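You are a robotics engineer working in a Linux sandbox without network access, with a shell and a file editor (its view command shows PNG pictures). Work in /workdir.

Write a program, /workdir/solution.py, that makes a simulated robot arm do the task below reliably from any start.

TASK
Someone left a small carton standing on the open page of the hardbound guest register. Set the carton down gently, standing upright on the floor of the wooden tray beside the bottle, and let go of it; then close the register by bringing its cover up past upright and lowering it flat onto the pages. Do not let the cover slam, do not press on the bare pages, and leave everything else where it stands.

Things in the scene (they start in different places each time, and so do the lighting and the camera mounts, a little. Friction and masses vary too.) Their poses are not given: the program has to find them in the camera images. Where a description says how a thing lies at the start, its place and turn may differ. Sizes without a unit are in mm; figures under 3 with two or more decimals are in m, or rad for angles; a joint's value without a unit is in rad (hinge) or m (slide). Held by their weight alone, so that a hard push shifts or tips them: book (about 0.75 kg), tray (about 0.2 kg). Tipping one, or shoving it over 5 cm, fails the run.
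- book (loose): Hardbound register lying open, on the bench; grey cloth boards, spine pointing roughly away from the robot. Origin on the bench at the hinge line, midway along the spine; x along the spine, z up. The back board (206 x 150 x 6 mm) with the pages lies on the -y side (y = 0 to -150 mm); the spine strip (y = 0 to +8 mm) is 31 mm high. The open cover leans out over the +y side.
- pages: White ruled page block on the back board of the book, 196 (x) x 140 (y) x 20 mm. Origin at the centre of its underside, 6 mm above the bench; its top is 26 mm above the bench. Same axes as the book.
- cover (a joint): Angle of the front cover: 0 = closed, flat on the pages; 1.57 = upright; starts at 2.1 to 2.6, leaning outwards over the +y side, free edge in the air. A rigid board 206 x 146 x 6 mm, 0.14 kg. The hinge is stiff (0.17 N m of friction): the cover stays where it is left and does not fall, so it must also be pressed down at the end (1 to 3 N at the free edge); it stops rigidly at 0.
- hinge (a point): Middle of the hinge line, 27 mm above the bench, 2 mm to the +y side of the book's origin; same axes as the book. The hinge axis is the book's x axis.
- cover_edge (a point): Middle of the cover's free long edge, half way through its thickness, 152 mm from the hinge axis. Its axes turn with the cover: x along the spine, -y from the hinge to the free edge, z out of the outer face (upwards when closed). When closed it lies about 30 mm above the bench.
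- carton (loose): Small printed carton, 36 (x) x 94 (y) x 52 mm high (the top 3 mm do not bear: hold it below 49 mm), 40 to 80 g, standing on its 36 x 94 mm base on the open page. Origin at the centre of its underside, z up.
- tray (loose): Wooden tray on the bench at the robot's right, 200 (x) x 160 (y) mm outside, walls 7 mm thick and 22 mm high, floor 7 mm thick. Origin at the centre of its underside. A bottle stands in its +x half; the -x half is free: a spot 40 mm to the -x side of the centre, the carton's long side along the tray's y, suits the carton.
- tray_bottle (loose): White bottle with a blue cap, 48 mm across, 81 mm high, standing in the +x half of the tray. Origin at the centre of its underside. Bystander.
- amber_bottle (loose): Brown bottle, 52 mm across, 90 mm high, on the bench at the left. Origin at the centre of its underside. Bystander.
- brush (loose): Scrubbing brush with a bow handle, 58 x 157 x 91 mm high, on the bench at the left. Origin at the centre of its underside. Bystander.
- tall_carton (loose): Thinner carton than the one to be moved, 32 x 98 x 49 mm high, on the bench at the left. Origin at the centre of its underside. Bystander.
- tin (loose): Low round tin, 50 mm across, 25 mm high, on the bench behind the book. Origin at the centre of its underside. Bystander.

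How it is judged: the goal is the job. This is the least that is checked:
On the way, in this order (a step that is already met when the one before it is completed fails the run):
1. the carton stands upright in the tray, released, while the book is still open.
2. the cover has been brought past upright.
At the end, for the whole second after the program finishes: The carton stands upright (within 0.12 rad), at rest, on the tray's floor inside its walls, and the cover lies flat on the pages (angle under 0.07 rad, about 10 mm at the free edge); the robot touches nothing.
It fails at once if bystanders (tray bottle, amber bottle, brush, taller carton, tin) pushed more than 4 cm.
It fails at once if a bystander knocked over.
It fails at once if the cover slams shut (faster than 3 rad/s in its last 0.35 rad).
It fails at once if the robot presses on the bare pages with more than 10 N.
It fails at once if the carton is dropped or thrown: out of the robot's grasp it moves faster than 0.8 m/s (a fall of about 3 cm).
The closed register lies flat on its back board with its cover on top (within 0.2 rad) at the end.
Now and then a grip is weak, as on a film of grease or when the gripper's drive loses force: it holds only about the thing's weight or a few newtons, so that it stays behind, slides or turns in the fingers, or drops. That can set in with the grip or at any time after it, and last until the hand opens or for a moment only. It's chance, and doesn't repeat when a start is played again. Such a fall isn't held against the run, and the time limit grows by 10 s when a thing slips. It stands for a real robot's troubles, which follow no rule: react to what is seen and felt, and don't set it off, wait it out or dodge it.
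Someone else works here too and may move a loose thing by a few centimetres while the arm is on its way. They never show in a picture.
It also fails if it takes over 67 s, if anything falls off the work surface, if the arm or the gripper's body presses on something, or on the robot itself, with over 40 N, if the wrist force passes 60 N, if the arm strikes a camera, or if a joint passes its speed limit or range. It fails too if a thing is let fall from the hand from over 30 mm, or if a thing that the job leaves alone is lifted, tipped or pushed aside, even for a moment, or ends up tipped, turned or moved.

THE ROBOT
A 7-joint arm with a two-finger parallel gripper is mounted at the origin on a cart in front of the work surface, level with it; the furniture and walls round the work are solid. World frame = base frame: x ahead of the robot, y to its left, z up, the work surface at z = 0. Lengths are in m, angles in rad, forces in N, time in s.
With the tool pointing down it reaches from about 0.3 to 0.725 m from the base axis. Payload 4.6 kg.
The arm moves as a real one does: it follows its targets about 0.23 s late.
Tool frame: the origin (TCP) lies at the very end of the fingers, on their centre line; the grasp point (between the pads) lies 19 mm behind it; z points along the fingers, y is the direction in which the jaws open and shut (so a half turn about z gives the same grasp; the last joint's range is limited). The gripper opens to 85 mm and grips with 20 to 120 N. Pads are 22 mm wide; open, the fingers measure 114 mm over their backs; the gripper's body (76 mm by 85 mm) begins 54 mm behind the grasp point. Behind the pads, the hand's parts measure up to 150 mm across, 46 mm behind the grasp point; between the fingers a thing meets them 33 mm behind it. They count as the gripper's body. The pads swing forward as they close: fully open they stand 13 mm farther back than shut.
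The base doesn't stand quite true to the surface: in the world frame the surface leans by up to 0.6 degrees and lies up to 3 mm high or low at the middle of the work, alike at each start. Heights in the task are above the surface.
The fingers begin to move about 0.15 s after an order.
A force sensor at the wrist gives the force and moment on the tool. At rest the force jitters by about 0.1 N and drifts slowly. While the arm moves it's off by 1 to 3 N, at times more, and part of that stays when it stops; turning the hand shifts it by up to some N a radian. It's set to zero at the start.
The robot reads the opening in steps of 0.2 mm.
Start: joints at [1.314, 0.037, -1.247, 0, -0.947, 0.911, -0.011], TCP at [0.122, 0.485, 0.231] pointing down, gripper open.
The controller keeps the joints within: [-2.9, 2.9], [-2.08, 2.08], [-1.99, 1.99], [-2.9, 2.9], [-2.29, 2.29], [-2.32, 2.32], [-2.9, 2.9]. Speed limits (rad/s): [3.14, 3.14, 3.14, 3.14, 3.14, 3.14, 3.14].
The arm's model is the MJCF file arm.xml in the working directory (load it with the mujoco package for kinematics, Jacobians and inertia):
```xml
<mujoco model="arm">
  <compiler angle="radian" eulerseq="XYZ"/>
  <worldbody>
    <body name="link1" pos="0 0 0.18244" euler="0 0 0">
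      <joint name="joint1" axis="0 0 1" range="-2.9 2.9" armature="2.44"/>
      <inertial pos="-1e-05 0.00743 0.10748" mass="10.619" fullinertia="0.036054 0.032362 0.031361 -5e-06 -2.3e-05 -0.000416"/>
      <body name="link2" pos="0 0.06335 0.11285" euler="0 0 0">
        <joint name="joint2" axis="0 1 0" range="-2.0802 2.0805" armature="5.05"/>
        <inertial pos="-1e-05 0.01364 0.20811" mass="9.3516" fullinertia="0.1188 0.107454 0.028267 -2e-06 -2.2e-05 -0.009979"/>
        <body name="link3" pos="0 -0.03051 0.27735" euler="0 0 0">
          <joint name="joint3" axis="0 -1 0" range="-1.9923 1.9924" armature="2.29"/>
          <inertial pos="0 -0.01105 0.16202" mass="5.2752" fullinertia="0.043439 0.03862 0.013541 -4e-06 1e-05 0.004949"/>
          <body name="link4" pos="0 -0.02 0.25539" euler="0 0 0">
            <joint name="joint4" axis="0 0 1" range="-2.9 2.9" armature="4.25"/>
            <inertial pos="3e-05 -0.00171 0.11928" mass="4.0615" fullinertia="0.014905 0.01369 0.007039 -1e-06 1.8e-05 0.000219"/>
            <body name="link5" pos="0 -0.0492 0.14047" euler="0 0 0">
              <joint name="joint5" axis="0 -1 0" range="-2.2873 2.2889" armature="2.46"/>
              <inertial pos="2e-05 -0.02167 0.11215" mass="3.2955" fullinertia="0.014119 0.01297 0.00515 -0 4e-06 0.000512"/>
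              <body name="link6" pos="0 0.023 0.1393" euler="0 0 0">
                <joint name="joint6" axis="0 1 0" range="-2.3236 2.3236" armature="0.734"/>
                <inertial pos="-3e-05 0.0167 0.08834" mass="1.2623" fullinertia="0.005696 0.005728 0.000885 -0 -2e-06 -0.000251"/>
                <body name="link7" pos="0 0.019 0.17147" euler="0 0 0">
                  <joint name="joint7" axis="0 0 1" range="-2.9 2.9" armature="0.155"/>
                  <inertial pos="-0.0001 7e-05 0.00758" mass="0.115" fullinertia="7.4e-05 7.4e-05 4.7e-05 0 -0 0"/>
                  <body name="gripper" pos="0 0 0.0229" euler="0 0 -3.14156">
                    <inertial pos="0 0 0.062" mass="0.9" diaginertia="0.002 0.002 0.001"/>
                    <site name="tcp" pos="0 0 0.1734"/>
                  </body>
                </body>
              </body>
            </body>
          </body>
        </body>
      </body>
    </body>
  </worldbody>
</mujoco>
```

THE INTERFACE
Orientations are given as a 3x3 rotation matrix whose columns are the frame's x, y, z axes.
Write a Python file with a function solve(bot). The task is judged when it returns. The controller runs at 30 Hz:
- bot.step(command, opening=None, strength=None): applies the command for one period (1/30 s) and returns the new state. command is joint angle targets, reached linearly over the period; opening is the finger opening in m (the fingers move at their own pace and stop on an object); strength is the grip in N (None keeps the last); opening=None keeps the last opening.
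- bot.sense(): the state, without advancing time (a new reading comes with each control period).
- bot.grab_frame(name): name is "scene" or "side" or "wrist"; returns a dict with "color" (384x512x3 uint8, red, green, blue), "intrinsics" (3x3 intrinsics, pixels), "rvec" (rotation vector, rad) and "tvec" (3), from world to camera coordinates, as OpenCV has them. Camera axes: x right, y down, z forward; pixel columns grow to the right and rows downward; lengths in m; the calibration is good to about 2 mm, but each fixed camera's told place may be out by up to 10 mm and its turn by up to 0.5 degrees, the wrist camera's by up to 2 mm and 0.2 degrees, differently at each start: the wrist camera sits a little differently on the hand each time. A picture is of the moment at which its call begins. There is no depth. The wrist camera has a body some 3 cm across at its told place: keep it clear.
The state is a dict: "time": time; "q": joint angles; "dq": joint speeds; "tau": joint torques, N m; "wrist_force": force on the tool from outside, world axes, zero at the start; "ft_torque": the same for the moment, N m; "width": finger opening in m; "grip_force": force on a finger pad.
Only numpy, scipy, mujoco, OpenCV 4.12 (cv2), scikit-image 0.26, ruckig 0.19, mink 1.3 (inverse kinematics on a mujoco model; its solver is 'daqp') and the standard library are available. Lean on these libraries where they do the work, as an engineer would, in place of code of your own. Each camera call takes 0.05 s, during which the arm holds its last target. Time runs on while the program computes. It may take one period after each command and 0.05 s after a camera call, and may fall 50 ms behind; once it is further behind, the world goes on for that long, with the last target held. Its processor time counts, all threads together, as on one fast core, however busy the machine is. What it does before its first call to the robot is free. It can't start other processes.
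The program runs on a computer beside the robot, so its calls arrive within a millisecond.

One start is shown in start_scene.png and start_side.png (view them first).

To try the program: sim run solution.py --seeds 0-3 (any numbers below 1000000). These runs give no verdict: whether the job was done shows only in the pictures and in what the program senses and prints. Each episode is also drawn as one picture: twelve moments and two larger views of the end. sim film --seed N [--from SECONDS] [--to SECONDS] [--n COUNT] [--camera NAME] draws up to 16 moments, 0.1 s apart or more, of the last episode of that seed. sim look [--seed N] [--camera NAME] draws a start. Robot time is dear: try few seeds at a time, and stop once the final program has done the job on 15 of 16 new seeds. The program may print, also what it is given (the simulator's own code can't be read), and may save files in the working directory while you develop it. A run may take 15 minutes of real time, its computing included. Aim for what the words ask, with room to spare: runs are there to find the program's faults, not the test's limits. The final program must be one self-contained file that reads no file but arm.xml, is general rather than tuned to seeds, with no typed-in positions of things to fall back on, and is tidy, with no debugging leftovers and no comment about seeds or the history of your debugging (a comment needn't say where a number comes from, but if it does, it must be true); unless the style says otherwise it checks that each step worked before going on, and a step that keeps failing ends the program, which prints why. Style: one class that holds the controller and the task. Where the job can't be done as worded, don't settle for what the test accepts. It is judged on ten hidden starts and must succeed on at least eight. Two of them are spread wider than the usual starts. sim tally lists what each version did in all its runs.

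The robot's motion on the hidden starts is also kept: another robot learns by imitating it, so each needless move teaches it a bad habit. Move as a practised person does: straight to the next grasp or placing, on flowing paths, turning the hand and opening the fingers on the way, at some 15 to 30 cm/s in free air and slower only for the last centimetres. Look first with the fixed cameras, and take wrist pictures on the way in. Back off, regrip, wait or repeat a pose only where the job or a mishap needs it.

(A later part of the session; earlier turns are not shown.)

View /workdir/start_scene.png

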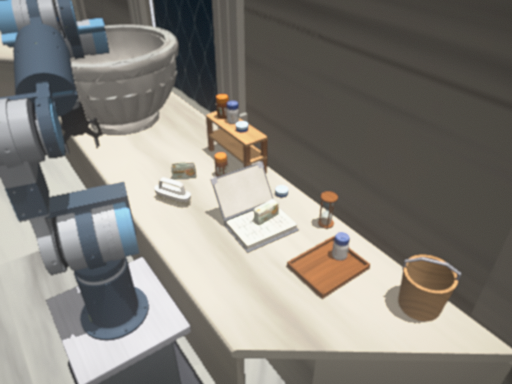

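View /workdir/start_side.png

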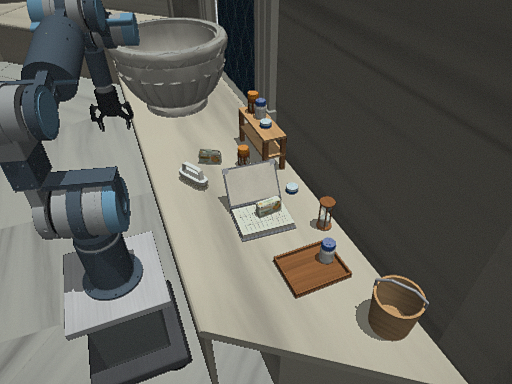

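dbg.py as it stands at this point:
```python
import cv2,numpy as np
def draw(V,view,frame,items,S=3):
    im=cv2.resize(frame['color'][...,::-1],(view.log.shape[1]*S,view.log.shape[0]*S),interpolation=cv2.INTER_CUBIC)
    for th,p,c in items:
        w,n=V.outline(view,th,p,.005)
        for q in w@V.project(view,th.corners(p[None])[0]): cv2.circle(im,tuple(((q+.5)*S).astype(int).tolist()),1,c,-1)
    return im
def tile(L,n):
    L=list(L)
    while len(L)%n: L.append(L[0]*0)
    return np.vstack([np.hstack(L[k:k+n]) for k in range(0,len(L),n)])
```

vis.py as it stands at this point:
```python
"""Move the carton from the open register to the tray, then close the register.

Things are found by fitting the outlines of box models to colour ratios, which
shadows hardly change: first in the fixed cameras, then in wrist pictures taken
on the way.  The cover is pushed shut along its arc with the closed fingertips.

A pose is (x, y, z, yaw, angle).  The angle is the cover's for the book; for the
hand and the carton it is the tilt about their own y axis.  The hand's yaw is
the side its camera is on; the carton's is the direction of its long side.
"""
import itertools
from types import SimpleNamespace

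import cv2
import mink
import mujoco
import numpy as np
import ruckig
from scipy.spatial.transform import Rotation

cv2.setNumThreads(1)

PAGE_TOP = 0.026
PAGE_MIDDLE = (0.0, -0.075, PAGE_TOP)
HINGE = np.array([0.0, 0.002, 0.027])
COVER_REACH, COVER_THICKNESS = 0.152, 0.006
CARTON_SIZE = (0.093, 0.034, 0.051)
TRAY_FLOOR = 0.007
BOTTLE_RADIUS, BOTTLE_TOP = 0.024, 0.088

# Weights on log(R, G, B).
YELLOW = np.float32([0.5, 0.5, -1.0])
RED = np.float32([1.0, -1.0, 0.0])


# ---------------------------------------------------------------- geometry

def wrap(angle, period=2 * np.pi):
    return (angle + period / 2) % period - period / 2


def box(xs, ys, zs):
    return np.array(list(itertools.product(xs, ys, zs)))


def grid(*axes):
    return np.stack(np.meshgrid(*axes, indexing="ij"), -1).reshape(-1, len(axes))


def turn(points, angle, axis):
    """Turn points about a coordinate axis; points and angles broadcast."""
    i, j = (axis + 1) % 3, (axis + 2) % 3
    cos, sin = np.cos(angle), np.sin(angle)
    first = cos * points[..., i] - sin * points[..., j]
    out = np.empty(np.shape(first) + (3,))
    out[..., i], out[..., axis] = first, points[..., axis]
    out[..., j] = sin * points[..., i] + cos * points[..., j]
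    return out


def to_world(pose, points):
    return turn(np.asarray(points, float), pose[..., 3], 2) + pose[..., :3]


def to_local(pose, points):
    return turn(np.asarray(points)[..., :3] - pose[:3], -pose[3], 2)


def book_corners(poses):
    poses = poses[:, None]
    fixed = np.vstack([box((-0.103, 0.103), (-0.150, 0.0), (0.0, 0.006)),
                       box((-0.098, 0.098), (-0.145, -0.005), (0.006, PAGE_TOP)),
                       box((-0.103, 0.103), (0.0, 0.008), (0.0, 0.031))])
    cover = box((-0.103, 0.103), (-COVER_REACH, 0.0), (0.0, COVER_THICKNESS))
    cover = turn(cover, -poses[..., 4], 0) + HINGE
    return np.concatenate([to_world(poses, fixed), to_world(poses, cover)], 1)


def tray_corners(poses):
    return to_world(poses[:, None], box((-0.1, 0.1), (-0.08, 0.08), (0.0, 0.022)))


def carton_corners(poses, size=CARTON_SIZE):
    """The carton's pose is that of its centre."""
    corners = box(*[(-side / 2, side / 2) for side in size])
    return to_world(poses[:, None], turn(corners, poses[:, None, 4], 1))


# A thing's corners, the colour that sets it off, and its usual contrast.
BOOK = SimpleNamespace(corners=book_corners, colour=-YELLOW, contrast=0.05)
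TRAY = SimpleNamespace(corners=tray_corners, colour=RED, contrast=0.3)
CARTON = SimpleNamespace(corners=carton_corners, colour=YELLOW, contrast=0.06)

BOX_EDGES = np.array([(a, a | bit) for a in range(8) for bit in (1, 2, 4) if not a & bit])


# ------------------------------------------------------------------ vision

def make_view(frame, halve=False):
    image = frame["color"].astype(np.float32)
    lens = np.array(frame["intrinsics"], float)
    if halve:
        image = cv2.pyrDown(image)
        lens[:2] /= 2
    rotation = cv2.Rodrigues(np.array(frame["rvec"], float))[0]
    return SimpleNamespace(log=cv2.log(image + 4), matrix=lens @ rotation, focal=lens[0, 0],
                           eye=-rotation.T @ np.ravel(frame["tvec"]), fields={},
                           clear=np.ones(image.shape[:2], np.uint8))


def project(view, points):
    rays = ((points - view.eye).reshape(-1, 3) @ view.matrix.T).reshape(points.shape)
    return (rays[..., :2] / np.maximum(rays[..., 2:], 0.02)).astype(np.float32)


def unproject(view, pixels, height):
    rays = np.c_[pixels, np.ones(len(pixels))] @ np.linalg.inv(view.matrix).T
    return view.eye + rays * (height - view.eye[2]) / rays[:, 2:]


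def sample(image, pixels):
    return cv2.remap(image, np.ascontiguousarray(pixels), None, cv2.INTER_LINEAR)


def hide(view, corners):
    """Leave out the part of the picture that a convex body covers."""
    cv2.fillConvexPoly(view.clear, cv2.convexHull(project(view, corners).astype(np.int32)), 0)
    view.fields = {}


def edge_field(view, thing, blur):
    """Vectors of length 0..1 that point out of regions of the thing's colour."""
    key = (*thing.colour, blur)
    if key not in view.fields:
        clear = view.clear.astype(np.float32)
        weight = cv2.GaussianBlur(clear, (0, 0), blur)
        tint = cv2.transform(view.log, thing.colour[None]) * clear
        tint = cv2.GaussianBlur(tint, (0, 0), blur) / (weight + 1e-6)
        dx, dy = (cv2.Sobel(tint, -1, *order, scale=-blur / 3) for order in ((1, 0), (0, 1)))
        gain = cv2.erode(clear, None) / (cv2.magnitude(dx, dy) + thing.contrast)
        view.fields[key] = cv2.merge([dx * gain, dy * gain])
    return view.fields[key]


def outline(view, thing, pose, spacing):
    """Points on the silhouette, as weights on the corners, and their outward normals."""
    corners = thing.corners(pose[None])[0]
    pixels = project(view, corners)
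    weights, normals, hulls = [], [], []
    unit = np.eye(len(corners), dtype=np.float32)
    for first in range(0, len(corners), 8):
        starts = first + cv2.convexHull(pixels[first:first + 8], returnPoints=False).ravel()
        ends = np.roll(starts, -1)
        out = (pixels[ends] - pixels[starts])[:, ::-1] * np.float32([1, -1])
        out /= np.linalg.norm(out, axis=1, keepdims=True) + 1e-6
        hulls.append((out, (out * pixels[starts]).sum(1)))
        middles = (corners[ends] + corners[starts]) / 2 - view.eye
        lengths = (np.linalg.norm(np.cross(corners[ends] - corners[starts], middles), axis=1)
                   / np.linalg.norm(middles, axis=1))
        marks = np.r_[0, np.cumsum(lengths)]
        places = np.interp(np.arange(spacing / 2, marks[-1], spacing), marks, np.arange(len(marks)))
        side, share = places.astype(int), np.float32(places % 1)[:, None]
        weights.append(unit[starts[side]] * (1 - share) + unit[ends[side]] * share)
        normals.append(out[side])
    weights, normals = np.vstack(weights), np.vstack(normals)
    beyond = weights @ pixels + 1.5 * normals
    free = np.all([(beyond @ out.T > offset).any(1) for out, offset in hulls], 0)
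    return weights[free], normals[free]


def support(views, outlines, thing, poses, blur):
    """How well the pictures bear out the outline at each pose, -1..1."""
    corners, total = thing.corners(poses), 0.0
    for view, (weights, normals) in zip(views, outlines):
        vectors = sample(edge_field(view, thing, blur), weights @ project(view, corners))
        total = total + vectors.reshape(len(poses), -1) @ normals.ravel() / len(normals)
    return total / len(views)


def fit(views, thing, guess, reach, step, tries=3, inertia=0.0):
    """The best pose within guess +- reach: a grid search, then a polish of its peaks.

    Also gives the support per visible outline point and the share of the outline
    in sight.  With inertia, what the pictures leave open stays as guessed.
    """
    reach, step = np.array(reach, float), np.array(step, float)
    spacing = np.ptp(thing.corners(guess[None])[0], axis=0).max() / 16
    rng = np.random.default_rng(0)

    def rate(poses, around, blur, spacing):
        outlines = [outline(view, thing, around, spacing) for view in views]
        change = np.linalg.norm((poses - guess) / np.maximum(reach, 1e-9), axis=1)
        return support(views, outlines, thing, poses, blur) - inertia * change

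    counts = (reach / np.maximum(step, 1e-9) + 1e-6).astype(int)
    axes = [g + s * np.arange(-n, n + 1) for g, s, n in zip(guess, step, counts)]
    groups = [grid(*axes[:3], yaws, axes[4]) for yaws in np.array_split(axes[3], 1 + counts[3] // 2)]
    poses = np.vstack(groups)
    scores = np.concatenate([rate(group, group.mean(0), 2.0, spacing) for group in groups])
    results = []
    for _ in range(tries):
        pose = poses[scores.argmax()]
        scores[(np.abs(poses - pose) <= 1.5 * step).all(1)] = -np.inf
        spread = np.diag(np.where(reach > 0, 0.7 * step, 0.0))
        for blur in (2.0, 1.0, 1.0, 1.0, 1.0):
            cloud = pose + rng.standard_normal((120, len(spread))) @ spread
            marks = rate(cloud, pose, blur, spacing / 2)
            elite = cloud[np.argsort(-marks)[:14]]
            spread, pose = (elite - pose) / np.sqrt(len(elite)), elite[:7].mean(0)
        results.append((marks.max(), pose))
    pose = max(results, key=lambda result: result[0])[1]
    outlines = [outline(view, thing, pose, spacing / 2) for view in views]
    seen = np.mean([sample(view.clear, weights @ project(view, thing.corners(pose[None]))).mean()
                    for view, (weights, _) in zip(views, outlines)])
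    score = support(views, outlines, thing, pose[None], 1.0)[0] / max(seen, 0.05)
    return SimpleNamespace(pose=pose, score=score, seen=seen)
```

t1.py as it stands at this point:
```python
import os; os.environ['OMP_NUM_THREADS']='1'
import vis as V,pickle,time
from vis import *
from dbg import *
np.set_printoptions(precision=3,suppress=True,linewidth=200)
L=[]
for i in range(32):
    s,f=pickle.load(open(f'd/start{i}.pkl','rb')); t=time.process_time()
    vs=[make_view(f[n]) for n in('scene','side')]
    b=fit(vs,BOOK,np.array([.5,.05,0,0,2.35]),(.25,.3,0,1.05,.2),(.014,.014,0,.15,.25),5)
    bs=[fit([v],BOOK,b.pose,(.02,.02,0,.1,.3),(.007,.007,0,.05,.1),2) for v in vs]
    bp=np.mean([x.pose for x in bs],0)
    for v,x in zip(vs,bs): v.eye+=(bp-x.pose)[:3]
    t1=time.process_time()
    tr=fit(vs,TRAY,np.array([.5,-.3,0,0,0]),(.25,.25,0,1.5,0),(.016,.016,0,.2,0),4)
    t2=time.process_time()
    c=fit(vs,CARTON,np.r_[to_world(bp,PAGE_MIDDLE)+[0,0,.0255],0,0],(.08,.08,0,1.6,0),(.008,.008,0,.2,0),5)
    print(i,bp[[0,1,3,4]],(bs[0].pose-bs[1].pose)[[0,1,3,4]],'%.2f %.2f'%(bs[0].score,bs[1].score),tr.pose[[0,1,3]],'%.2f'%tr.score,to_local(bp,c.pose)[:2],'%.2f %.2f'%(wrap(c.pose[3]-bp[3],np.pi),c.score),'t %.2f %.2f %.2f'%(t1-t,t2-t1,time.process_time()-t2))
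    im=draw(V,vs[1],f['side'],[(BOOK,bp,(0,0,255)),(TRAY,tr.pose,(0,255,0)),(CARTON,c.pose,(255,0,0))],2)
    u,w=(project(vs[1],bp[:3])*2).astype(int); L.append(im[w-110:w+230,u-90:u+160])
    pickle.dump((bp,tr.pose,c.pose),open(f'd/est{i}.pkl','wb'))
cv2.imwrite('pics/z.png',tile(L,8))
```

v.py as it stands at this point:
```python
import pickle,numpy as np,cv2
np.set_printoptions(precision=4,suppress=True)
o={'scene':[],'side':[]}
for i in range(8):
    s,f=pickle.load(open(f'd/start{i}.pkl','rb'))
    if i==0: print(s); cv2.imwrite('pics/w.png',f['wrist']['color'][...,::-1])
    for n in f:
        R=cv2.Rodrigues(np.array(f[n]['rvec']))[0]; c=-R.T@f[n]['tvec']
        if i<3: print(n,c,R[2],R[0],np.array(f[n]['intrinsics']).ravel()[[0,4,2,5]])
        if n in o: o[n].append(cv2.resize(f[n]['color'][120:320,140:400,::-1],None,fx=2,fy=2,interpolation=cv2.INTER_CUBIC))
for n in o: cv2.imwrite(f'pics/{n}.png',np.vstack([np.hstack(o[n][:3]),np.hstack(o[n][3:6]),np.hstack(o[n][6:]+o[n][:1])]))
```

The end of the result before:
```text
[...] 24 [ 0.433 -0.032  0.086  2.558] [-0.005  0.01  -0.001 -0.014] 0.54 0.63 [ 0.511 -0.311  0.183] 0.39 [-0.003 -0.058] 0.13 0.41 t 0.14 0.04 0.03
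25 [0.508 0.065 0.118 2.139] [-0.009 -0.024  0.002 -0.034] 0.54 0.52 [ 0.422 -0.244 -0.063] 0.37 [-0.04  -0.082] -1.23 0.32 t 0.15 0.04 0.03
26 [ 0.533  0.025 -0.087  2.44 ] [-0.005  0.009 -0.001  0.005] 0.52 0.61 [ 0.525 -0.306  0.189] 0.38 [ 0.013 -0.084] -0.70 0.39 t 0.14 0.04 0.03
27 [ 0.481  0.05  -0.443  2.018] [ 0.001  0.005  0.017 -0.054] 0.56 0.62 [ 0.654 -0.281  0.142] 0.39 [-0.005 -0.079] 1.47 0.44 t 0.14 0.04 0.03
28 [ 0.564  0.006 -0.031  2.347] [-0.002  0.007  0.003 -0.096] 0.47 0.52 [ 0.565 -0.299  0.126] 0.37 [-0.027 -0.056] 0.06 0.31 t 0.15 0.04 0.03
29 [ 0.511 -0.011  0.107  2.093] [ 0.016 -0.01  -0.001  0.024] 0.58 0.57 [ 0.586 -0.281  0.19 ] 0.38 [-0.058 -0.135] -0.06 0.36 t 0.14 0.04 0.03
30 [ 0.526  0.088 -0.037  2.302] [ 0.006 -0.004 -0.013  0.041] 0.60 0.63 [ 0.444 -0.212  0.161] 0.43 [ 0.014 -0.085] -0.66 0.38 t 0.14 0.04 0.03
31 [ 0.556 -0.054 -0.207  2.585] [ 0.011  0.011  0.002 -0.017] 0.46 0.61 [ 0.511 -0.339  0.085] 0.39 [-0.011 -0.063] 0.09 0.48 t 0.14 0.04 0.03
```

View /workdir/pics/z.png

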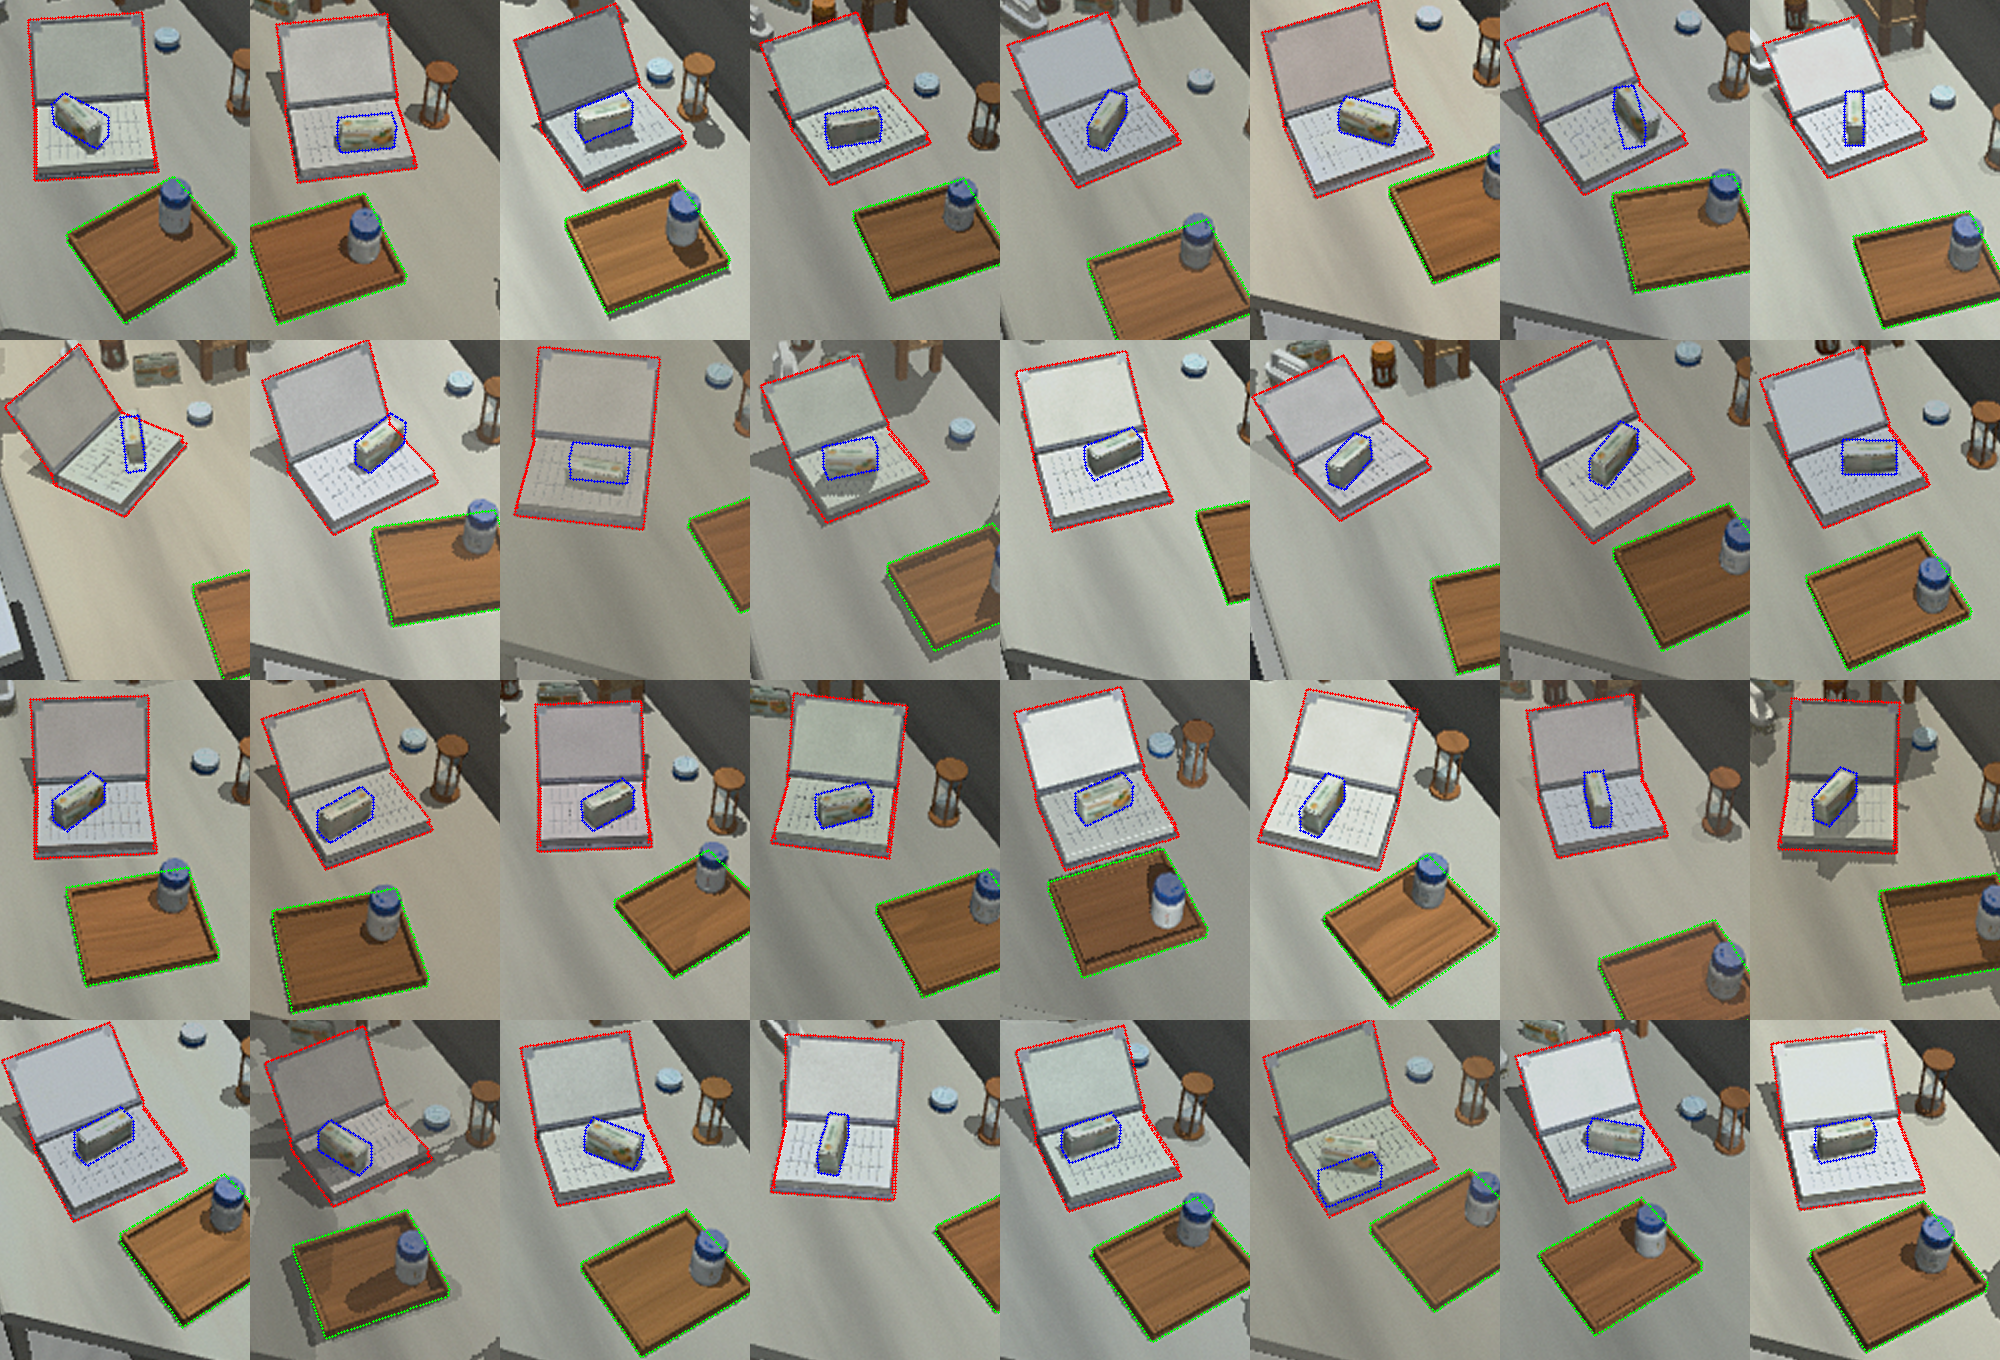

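```bash
cd /workdir; python - <<'E'
s=open('vis.py').read()
s=s.replace("contrast=0.05)","contrast=0.05, printed=False)").replace("contrast=0.3)","contrast=0.3, printed=False)").replace("contrast=0.06)","contrast=0.06, printed=True)")
s=s.replace('''BOX_EDGES = np.array([(a, a | bit) for a in range(8) for bit in (1, 2, 4) if not a & bit])
''','''# Points spread through a box, as weights on its corners.
INTERIOR = np.float32([np.kron(np.kron([1 - x, x], [1 - y, y]), [1 - z, z])
                       for x, y, z in grid(np.linspace(0.05, 0.95, 7), (0.1, 0.9), (0.15, 0.55, 0.95))])
''')
s=s.replace('''def outline(''','''def print_field(view):
    """0..1: how much the colour varies about each pixel."""
    if "print" not in view.fields:
        tints = cv2.transform(cv2.GaussianBlur(view.log, (0, 0), 0.8), np.array([YELLOW, 1.5 * RED]))
        swing = (tints - cv2.GaussianBlur(tints, (0, 0), 2.0)) ** 2
        swing = cv2.GaussianBlur(swing[..., 0] + swing[..., 1], (0, 0), 1.0)
        view.fields["print"] = view.clear * swing / (swing + 0.015 ** 2)
    return view.fields["print"]


def outline(''')
s=s.replace('''        vectors = sample(edge_field(view, thing, blur), weights @ project(view, corners))
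        total = total + vectors.reshape(len(poses), -1) @ normals.ravel() / len(normals)
''','''        pixels = project(view, corners)
        vectors = sample(edge_field(view, thing, blur), weights @ pixels)
        total = total + vectors.reshape(len(poses), -1) @ normals.ravel() / len(normals)
        if thing.printed:
            total = total + 0.6 * sample(print_field(view), INTERIOR @ pixels).mean(1)
''')
open('vis.py','w').write(s)
E
sed -i 's/(.08,.08,0,1.6,0),(.008,.008,0,.2,0),5/(.07,.07,0,1.6,0),(.006,.006,0,.2,0),6/' t1.py; python t1.py | cut -d']' -f4-  | cat -n
cat > t2.py <<'E'
import vis as V,pickle
from vis import *
from dbg import *
L=[]
for i in (3,7,8,11,13,18,22,27):
    s,f=pickle.load(open(f'd/start{i}.pkl','rb')); bp,_,_=pickle.load(open(f'd/est{i}.pkl','rb'))
    v=make_view(f['side']); g=grid(np.arange(.2,.8,.0012),np.arange(.75,.15,-.0012),[.09]).reshape(-1,500,3)[:500].transpose(1,0,2).copy()
    im=sample(f['side']['color'][...,::-1].copy(),project(v,g))
    c=book_corners(bp[None])[0][24:]
    cv2.polylines(im,[cv2.convexHull(np.c_[(c[:,0]-.2)/.0012,(.75-c[:,1])/.0012].astype(np.int32))],True,(0,0,255)); L.append(im)
cv2.imwrite('pics/w.png',tile(L,4))
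E
python t2.py
```

View /workdir/pics/z.png

View /workdir/pics/w.png

```text
     1	 0.37 [-0.035 -0.076] -1.40 0.75 t 0.17 0.04 0.06
     2	 0.43 [ 0.023 -0.104] -0.06 0.96 t 0.15 0.04 0.05
     3	 0.41 [-0.013 -0.063] -0.05 0.83 t 0.14 0.04 0.05
     4	 0.35 [-0.026 -0.091] -0.29 0.69 t 0.14 0.04 0.05
     5	 0.37 [-0.007 -0.079] 0.71 0.91 t 0.14 0.04 0.05
     6	 0.38 [ 0.017 -0.081] -0.74 0.96 t 0.13 0.04 0.05
     7	 0.37 [ 0.028 -0.082] 1.20 0.79 t 0.14 0.04 0.05
     8	 0.37 [-0.014 -0.081] 1.09 0.80 t 0.13 0.04 0.05
     9	 0.34 [ 0.038 -0.076] 0.66 0.67 t 0.14 0.04 0.05
    10	 0.37 [ 0.041 -0.062] 0.33 0.85 t 0.15 0.04 0.05
    11	 0.38 [ 0.023 -0.068] 0.00 0.62 t 0.13 0.04 0.05
    12	 0.35 [-0.017 -0.075] -0.32 0.82 t 0.15 0.04 0.05
    13	 0.40 [ 0.026 -0.06 ] 0.21 0.73 t 0.14 0.04 0.05
    14	 0.39 [-0.031 -0.081] 0.41 0.79 t 0.13 0.04 0.05
    15	 0.37 [ 0.002 -0.063] 0.40 0.86 t 0.14 0.04 0.05
    16	 0.41 [ 0.019 -0.083] -0.46 0.84 t 0.14 0.04 0.05
    17	 0.41 [-0.025 -0.072] 0.77 0.96 t 0.14 0.04 0.05
    18	 0.38 [-0.04  -0.094] 0.21 0.81 t 0.15 0.04 0.05
    19	 0.38 [ 0.028 -0.088] 0.60 0.80 t 0.14 0.04 0.05
    20	 0.38 [ 0.015 -0.087] 0.54 0.85 t 0.14 0.04 0.05
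    21	 0.44 [-0.003 -0.069] 0.21 1.03 t 0.15 0.04 0.05
    22	 0.38 [-0.007 -0.085] 1.45 0.76 t 0.15 0.04 0.05
    23	 0.34 [-0.009 -0.075] 1.45 0.91 t 0.14 0.04 0.05
    24	 0.38 [-0.008 -0.068] 1.11 0.81 t 0.14 0.04 0.05
    25	 0.39 [-0.002 -0.057] 0.12 0.82 t 0.15 0.04 0.05
    26	 0.37 [-0.052 -0.086] 1.35 0.82 t 0.14 0.04 0.05
    27	 0.38 [ 0.012 -0.086] -0.76 0.88 t 0.14 0.04 0.05
    28	 0.39 [-0.006 -0.079] 1.47 0.87 t 0.15 0.04 0.05
    29	 0.37 [-0.026 -0.055] 0.06 0.66 t 0.13 0.04 0.05
    30	 0.38 [-0.032 -0.084] -0.42 0.77 t 0.15 0.04 0.05
    31	 0.43 [ 0.014 -0.084] -0.65 0.77 t 0.15 0.04 0.05
    32	 0.39 [-0.01  -0.063] 0.08 0.87 t 0.15 0.04 0.05
```

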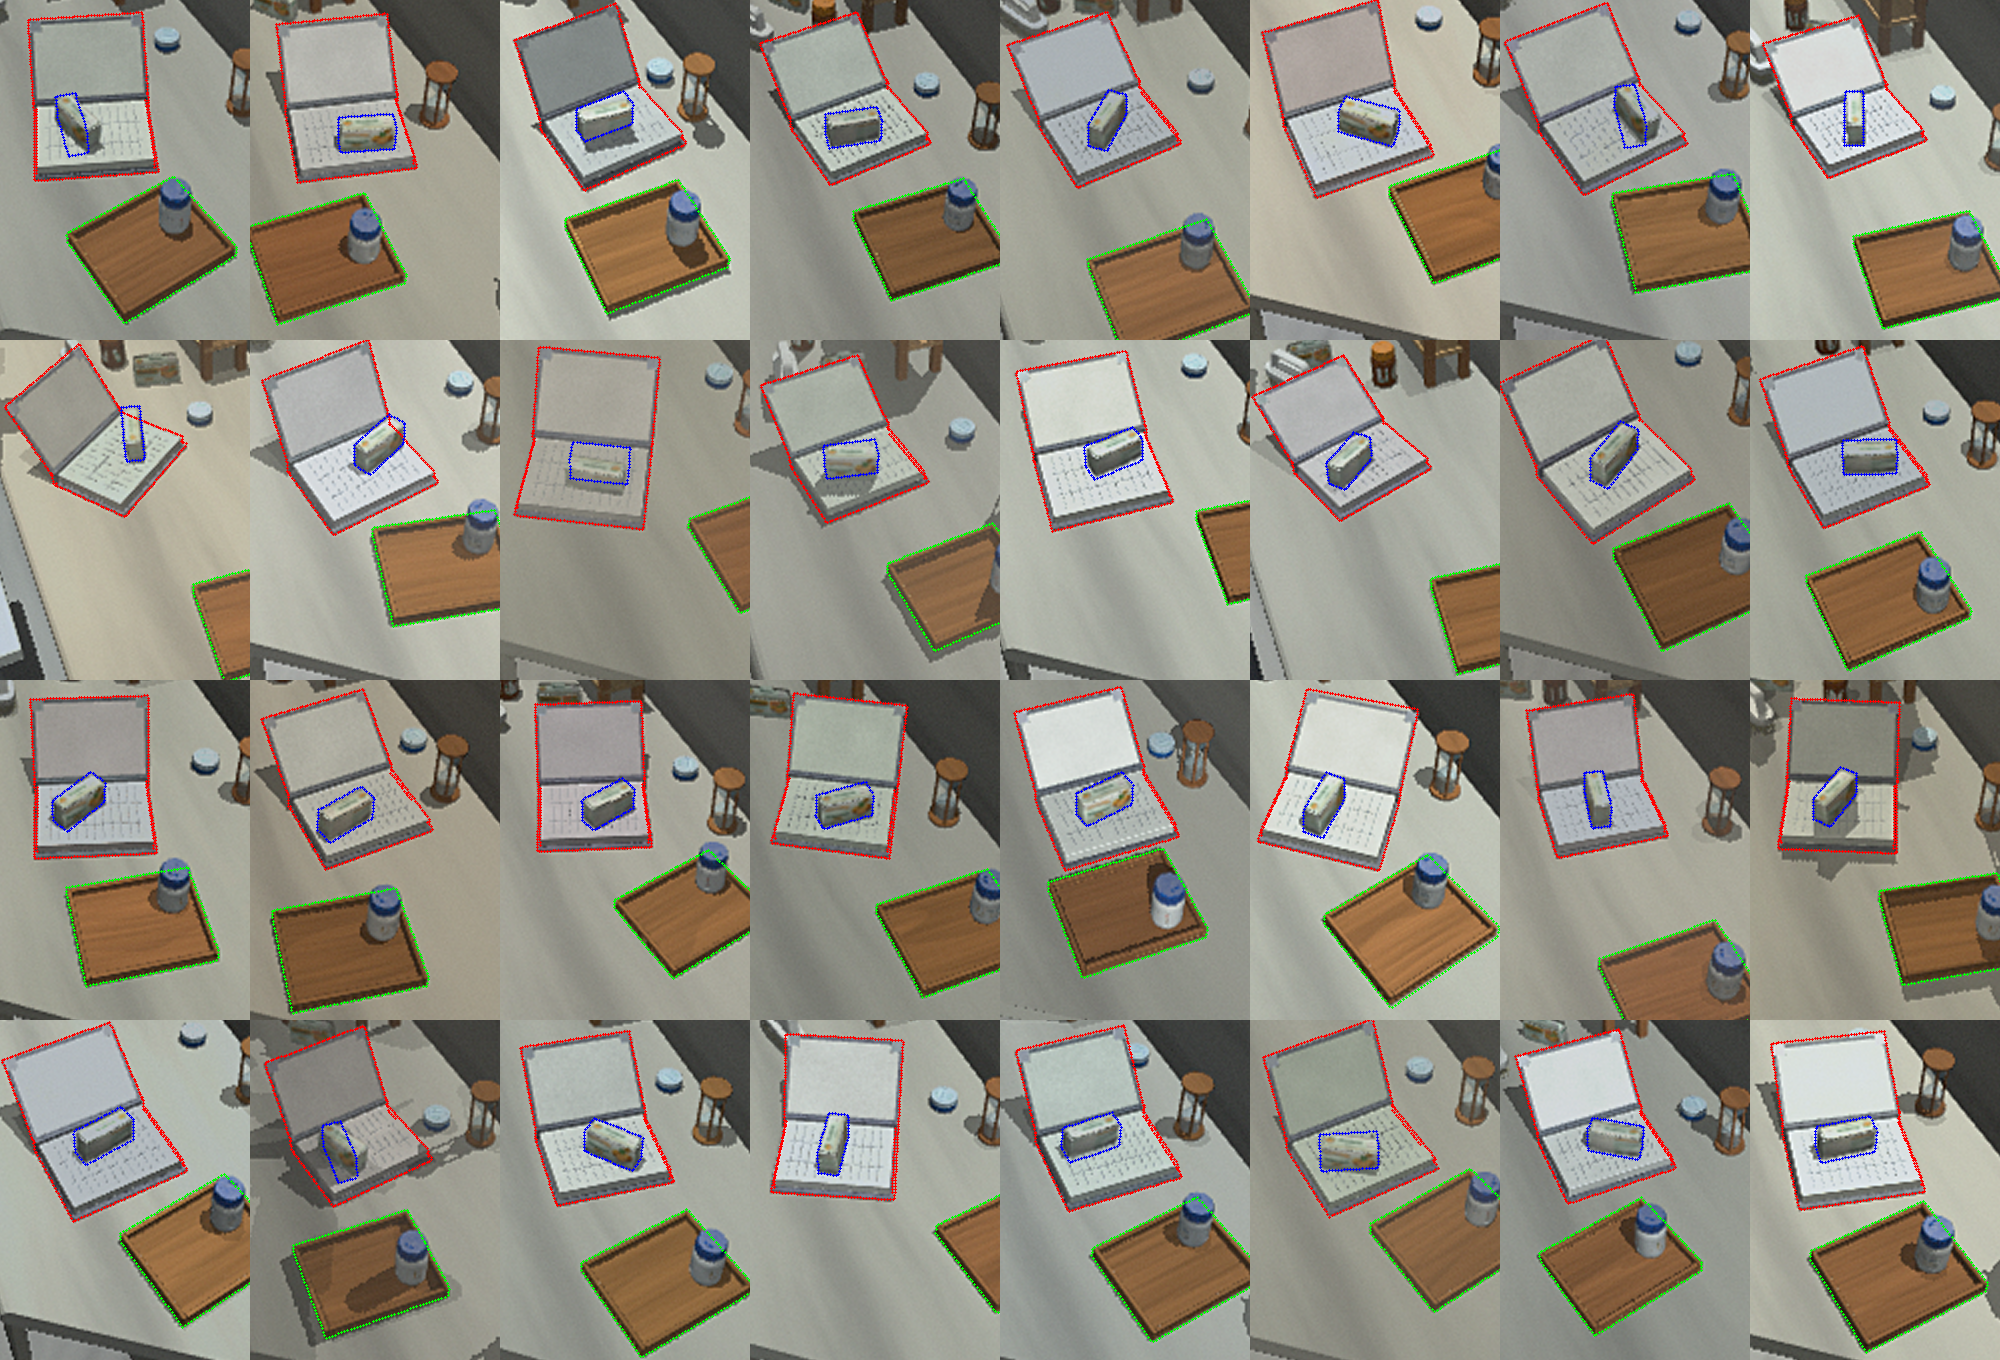

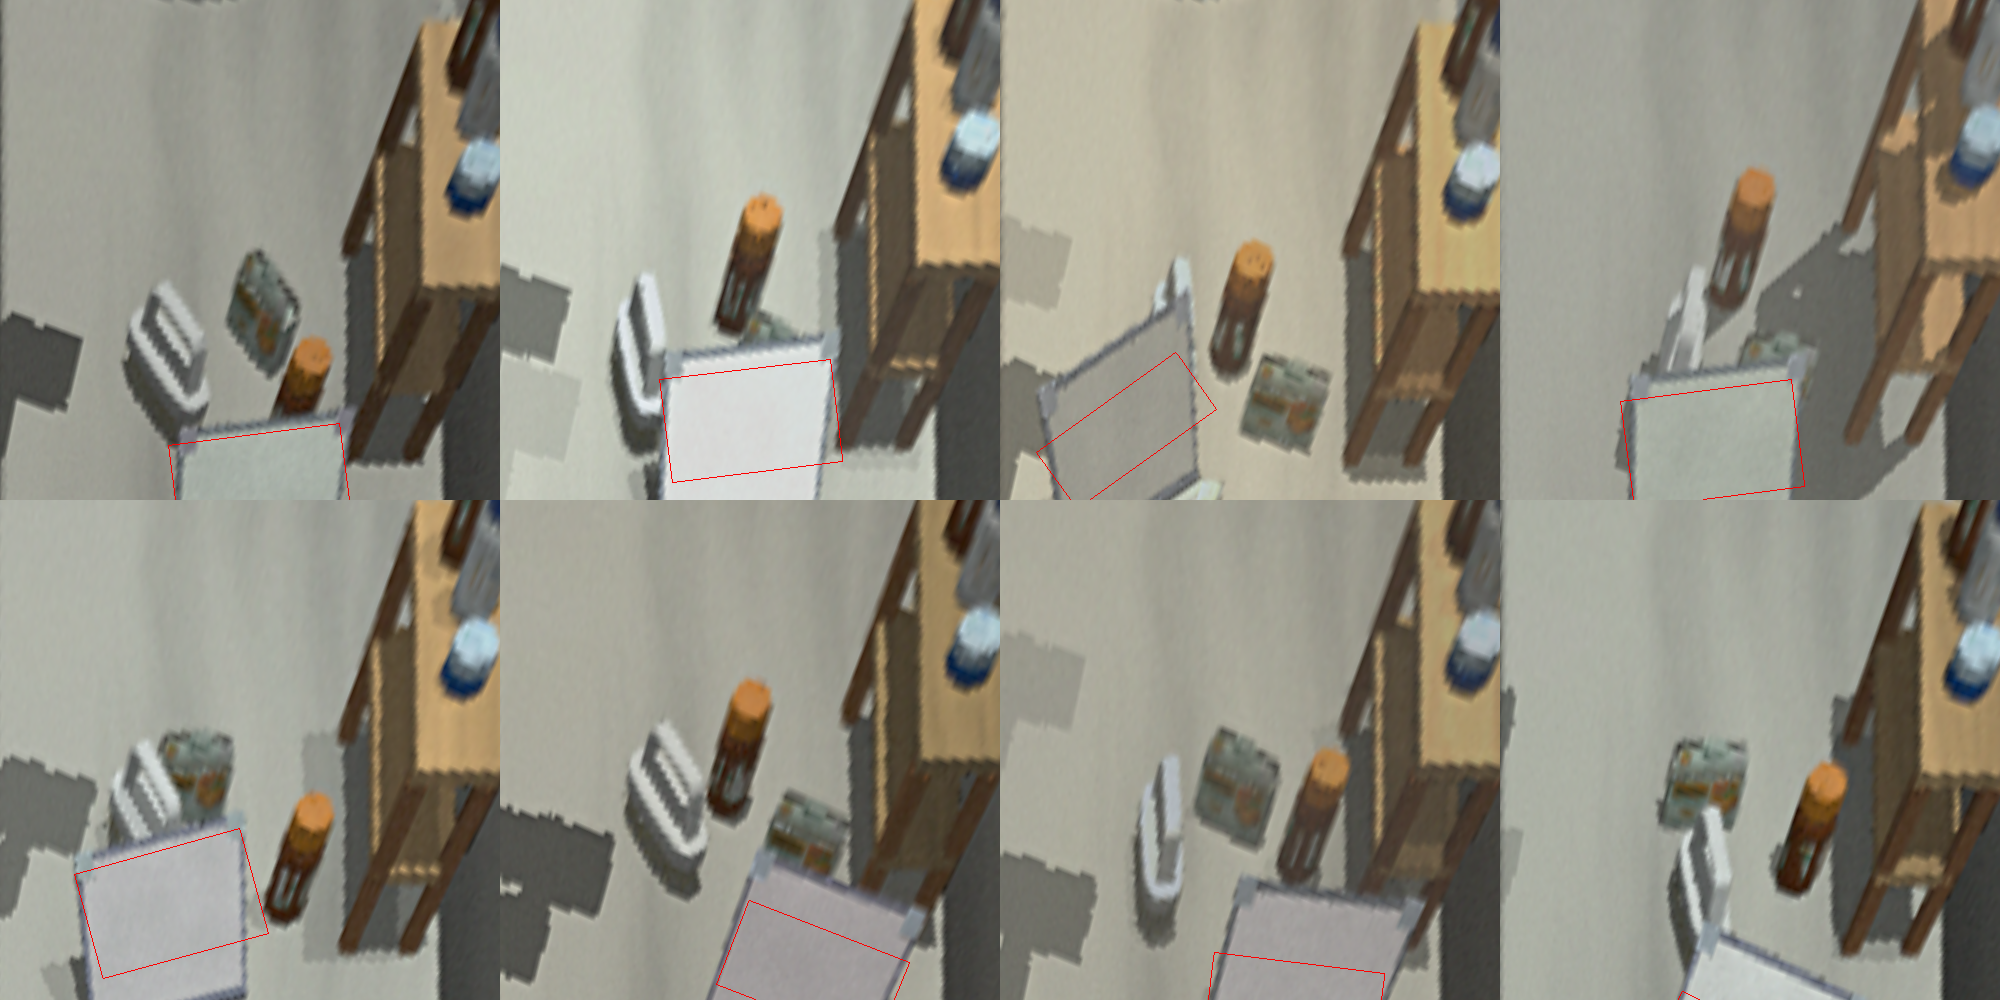

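```bash
cd /workdir; python - <<'E'
import re
s=open('vis.py').read()
a=s.index('def print_field');b=s.index('def outline(')
s=s[:a]+s[b:]
a=s.index("# A thing's corners");b=s.index('# ------------------------------------------------------------------ vision')
s=s[:a]+'''# A thing's corners and the cues to its outline.  A cue is (colour, usual contrast,
# weight, whether the thing is known to have more of that colour than its background).
BOOK = SimpleNamespace(corners=book_corners, cues=[(-YELLOW, 0.05, 1.0, True)])
TRAY = SimpleNamespace(corners=tray_corners, cues=[(RED, 0.2, 1.0, True)])
CARTON = SimpleNamespace(corners=carton_corners, cues=[(YELLOW, 0.06, 0.7, True), (LIGHT, 0.2, 0.3, False)])


'''+s[b:]
s=s.replace("RED = np","LIGHT = np.float32([0.3, 0.4, 0.3])\nGREEN = np.float32([-0.5, 1.0, -0.5])\nRED = np")
s=s.replace("def edge_field(view, thing, blur)","def edge_field(view, colour, contrast, blur)").replace("(*thing.colour, blur)","(*colour, contrast, blur)").replace("thing.colour","colour").replace("thing.contrast","contrast").replace("of the thing's colour","of the colour")
a=s.index("        pixels = project(view, corners)\n        vectors");b=s.index("    return total /")
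s=s[:a]+'''        pixels = weights @ project(view, corners)
        for colour, contrast, weight, signed in thing.cues:
            vectors = sample(edge_field(view, colour, contrast, blur), pixels)
            across = vectors[..., 0] * normals[:, 0] + vectors[..., 1] * normals[:, 1]
            total = total + weight * (across if signed else np.abs(across)).mean(1)
'''+s[b:]
open('vis.py','w').write(s)
E
cat > t3.py <<'E'
import os; os.environ['OMP_NUM_THREADS']='1'
import vis as V,pickle,time
from vis import *
np.set_printoptions(precision=2,suppress=True,linewidth=200)
GB=np.float32([0,1,-1])
for i in range(32):
    s,f=pickle.load(open(f'd/start{i}.pkl','rb')); bp,_,_=pickle.load(open(f'd/est{i}.pkl','rb'))
    vs=[make_view(f[n]) for n in('scene','side')]
    bs=[fit([v],BOOK,bp,(.02,.02,0,.1,.3),(.007,.007,0,.05,.1),2) for v in vs]
    for v,x in zip(vs,bs): v.eye+=(bp-x.pose)[:3]
    o='%2d'%i
    for cues in ([(YELLOW,.06,.7,True),(LIGHT,.2,.3,False)],[(YELLOW,.06,.5,True),(LIGHT,.3,.5,False)],[(YELLOW,.06,.45,True),(LIGHT,.3,.35,False),(RED,.03,.2,False)],[(GB,.04,.6,True),(LIGHT,.2,.4,False)],[(YELLOW,.03,.6,True),(LIGHT,.2,.4,False)]):
        CARTON.cues=cues
        c=fit(vs,CARTON,np.r_[to_world(bp,PAGE_MIDDLE)+[0,0,.0255],0,0],(.06,.055,0,1.6,0),(.006,.006,0,.2,0),6)
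        o+=' | %4.0f %4.0f %5.2f %.2f'%(*(to_local(bp,c.pose)[:2]*1e3),wrap(c.pose[3]-bp[3],np.pi),c.score)
    print(o)
E
python t3.py
```

```text
 0 |  -24  -73 -1.01 0.34 |  -24  -75 -1.02 0.35 |  -24  -73 -1.00 0.31 |  -25  -75 -1.02 0.41 |  -25  -73 -1.00 0.42
 1 |   21 -103 -0.04 0.44 |   21 -103 -0.05 0.41 |   22 -103 -0.06 0.39 |   21 -104 -0.05 0.51 |   21 -104 -0.05 0.52
 2 |  -13  -63 -0.03 0.46 |  -13  -63 -0.03 0.43 |  -13  -63 -0.03 0.39 |  -13  -63 -0.03 0.52 |  -13  -63 -0.04 0.55
 3 |  -27  -91 -0.27 0.39 |  -27  -90 -0.25 0.38 |  -27  -91 -0.27 0.35 |  -27  -91 -0.25 0.45 |  -27  -91 -0.26 0.49
 4 |   -7  -79  0.69 0.49 |   -7  -79  0.68 0.46 |   -8  -80  0.69 0.41 |   -7  -79  0.69 0.54 |   -7  -79  0.68 0.58
 5 |   18  -80 -0.77 0.47 |   19  -80 -0.78 0.45 |   19  -79 -0.77 0.41 |   18  -80 -0.77 0.51 |   18  -80 -0.76 0.54
 6 |   35  -85  1.55 0.33 |   37  -85  1.53 0.32 |   37  -85  1.54 0.30 |   36  -85  1.54 0.40 |   35  -86  1.55 0.40
 7 |  -14  -84  1.05 0.41 |  -14  -85  1.05 0.39 |  -12  -80  1.12 0.36 |  -12  -80  1.12 0.47 |  -14  -84  1.05 0.50
 8 |   34  -79  0.67 0.28 |   34  -81  0.66 0.28 |   33  -81  0.67 0.29 |   35  -79  0.68 0.33 |   33  -80  0.67 0.35
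 9 |   40  -62  0.29 0.43 |   39  -62  0.28 0.42 |   41  -61  0.28 0.39 |   40  -62  0.28 0.49 |   39  -63  0.28 0.51
10 |   20  -94 -0.11 0.28 |   20  -93 -0.09 0.26 |   20  -94 -0.11 0.26 |   20  -93 -0.09 0.36 |   20  -94 -0.09 0.37
11 |  -18  -73 -0.18 0.34 |  -53 -135 -0.08 0.33 |  -17  -74 -0.21 0.32 |  -53 -136 -0.08 0.38 |  -18  -73 -0.15 0.40
12 |   26  -61  0.25 0.39 |   28  -57  0.32 0.40 |   27  -58  0.33 0.36 |   27  -59  0.29 0.48 |   27  -60  0.28 0.49
13 |  -31  -82  0.36 0.43 |  -31  -82  0.34 0.42 |  -31  -83  0.36 0.39 |  -31  -82  0.34 0.52 |  -31  -82  0.34 0.53
14 |    2  -62  0.38 0.44 |    2  -62  0.36 0.43 |    2  -62  0.37 0.39 |    2  -62  0.38 0.51 |    2  -62  0.37 0.53
15 |   19  -82 -0.50 0.43 |   20  -81 -0.48 0.41 |   19  -81 -0.48 0.36 |   20  -81 -0.49 0.49 |   19  -82 -0.49 0.52
16 |  -25  -73  0.74 0.49 |  -26  -74  0.71 0.48 |  -25  -73  0.76 0.44 |  -25  -73  0.74 0.56 |  -25  -74  0.71 0.57
17 |  -41  -95  0.22 0.42 |  -42  -94  0.22 0.40 |  -42  -94  0.22 0.37 |  -41  -94  0.22 0.47 |  -41  -94  0.21 0.52
18 |   28  -89  0.59 0.44 |   28  -89  0.59 0.42 |   28  -89  0.60 0.41 |   28  -88  0.60 0.52 |   28  -89  0.59 0.53
19 |   15  -87  0.54 0.40 |   16  -88  0.54 0.40 |   16  -87  0.57 0.38 |   15  -89  0.53 0.46 |   15  -88  0.52 0.49
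20 |   -3  -69  0.18 0.50 |   -4  -70  0.18 0.44 |   -3  -69  0.18 0.43 |   -3  -70  0.17 0.55 |   -3  -70  0.17 0.58
21 |  -10  -84  1.37 0.36 |   -9  -83  1.37 0.36 |   -9  -83  1.39 0.34 |   -9  -83  1.39 0.44 |  -10  -84  1.37 0.44
22 |   -9  -75  1.45 0.47 |   -9  -76  1.45 0.43 |   -9  -76  1.45 0.40 |   -9  -75  1.46 0.51 |  -10  -76  1.46 0.55
23 |   -9  -70  1.09 0.40 |   -9  -71  1.09 0.39 |   -9  -72  1.09 0.36 |   -9  -70  1.09 0.46 |  -10  -70  1.08 0.48
24 |   -4  -59  0.12 0.45 |   -4  -59  0.13 0.43 |   -4  -59  0.12 0.38 |   -3  -59  0.13 0.51 |   -3  -59  0.13 0.55
25 |  -42  -83 -1.27 0.32 |  -43  -84 -1.30 0.29 |  -44  -81 -1.31 0.31 |  -44  -81 -1.31 0.43 |  -42  -83 -1.29 0.39
26 |   14  -85 -0.73 0.42 |   14  -85 -0.74 0.40 |   14  -85 -0.73 0.37 |   13  -86 -0.76 0.49 |   13  -85 -0.75 0.51
27 |   -7  -78  1.47 0.44 |   -7  -78  1.48 0.41 |   -7  -78  1.48 0.37 |   -7  -78  1.47 0.49 |   -7  -78  1.47 0.53
28 |  -27  -56  0.08 0.35 |  -27  -54  0.16 0.34 |  -28  -57  0.07 0.30 |  -27  -56  0.09 0.40 |  -27  -56  0.10 0.43
29 |  -58 -133 -0.07 0.36 |  -58 -132 -0.06 0.34 |  -58 -132 -0.10 0.32 |  -58 -132 -0.06 0.40 |  -58 -132 -0.06 0.42
30 |   14  -85 -0.66 0.39 |   15  -84 -0.68 0.36 |   15  -84 -0.69 0.33 |   15  -85 -0.66 0.45 |   15  -84 -0.66 0.48
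31 |  -11  -64  0.10 0.48 |  -11  -64  0.10 0.44 |  -11  -65  0.10 0.40 |  -11  -64  0.10 0.53 |  -11  -64  0.10 0.57
```

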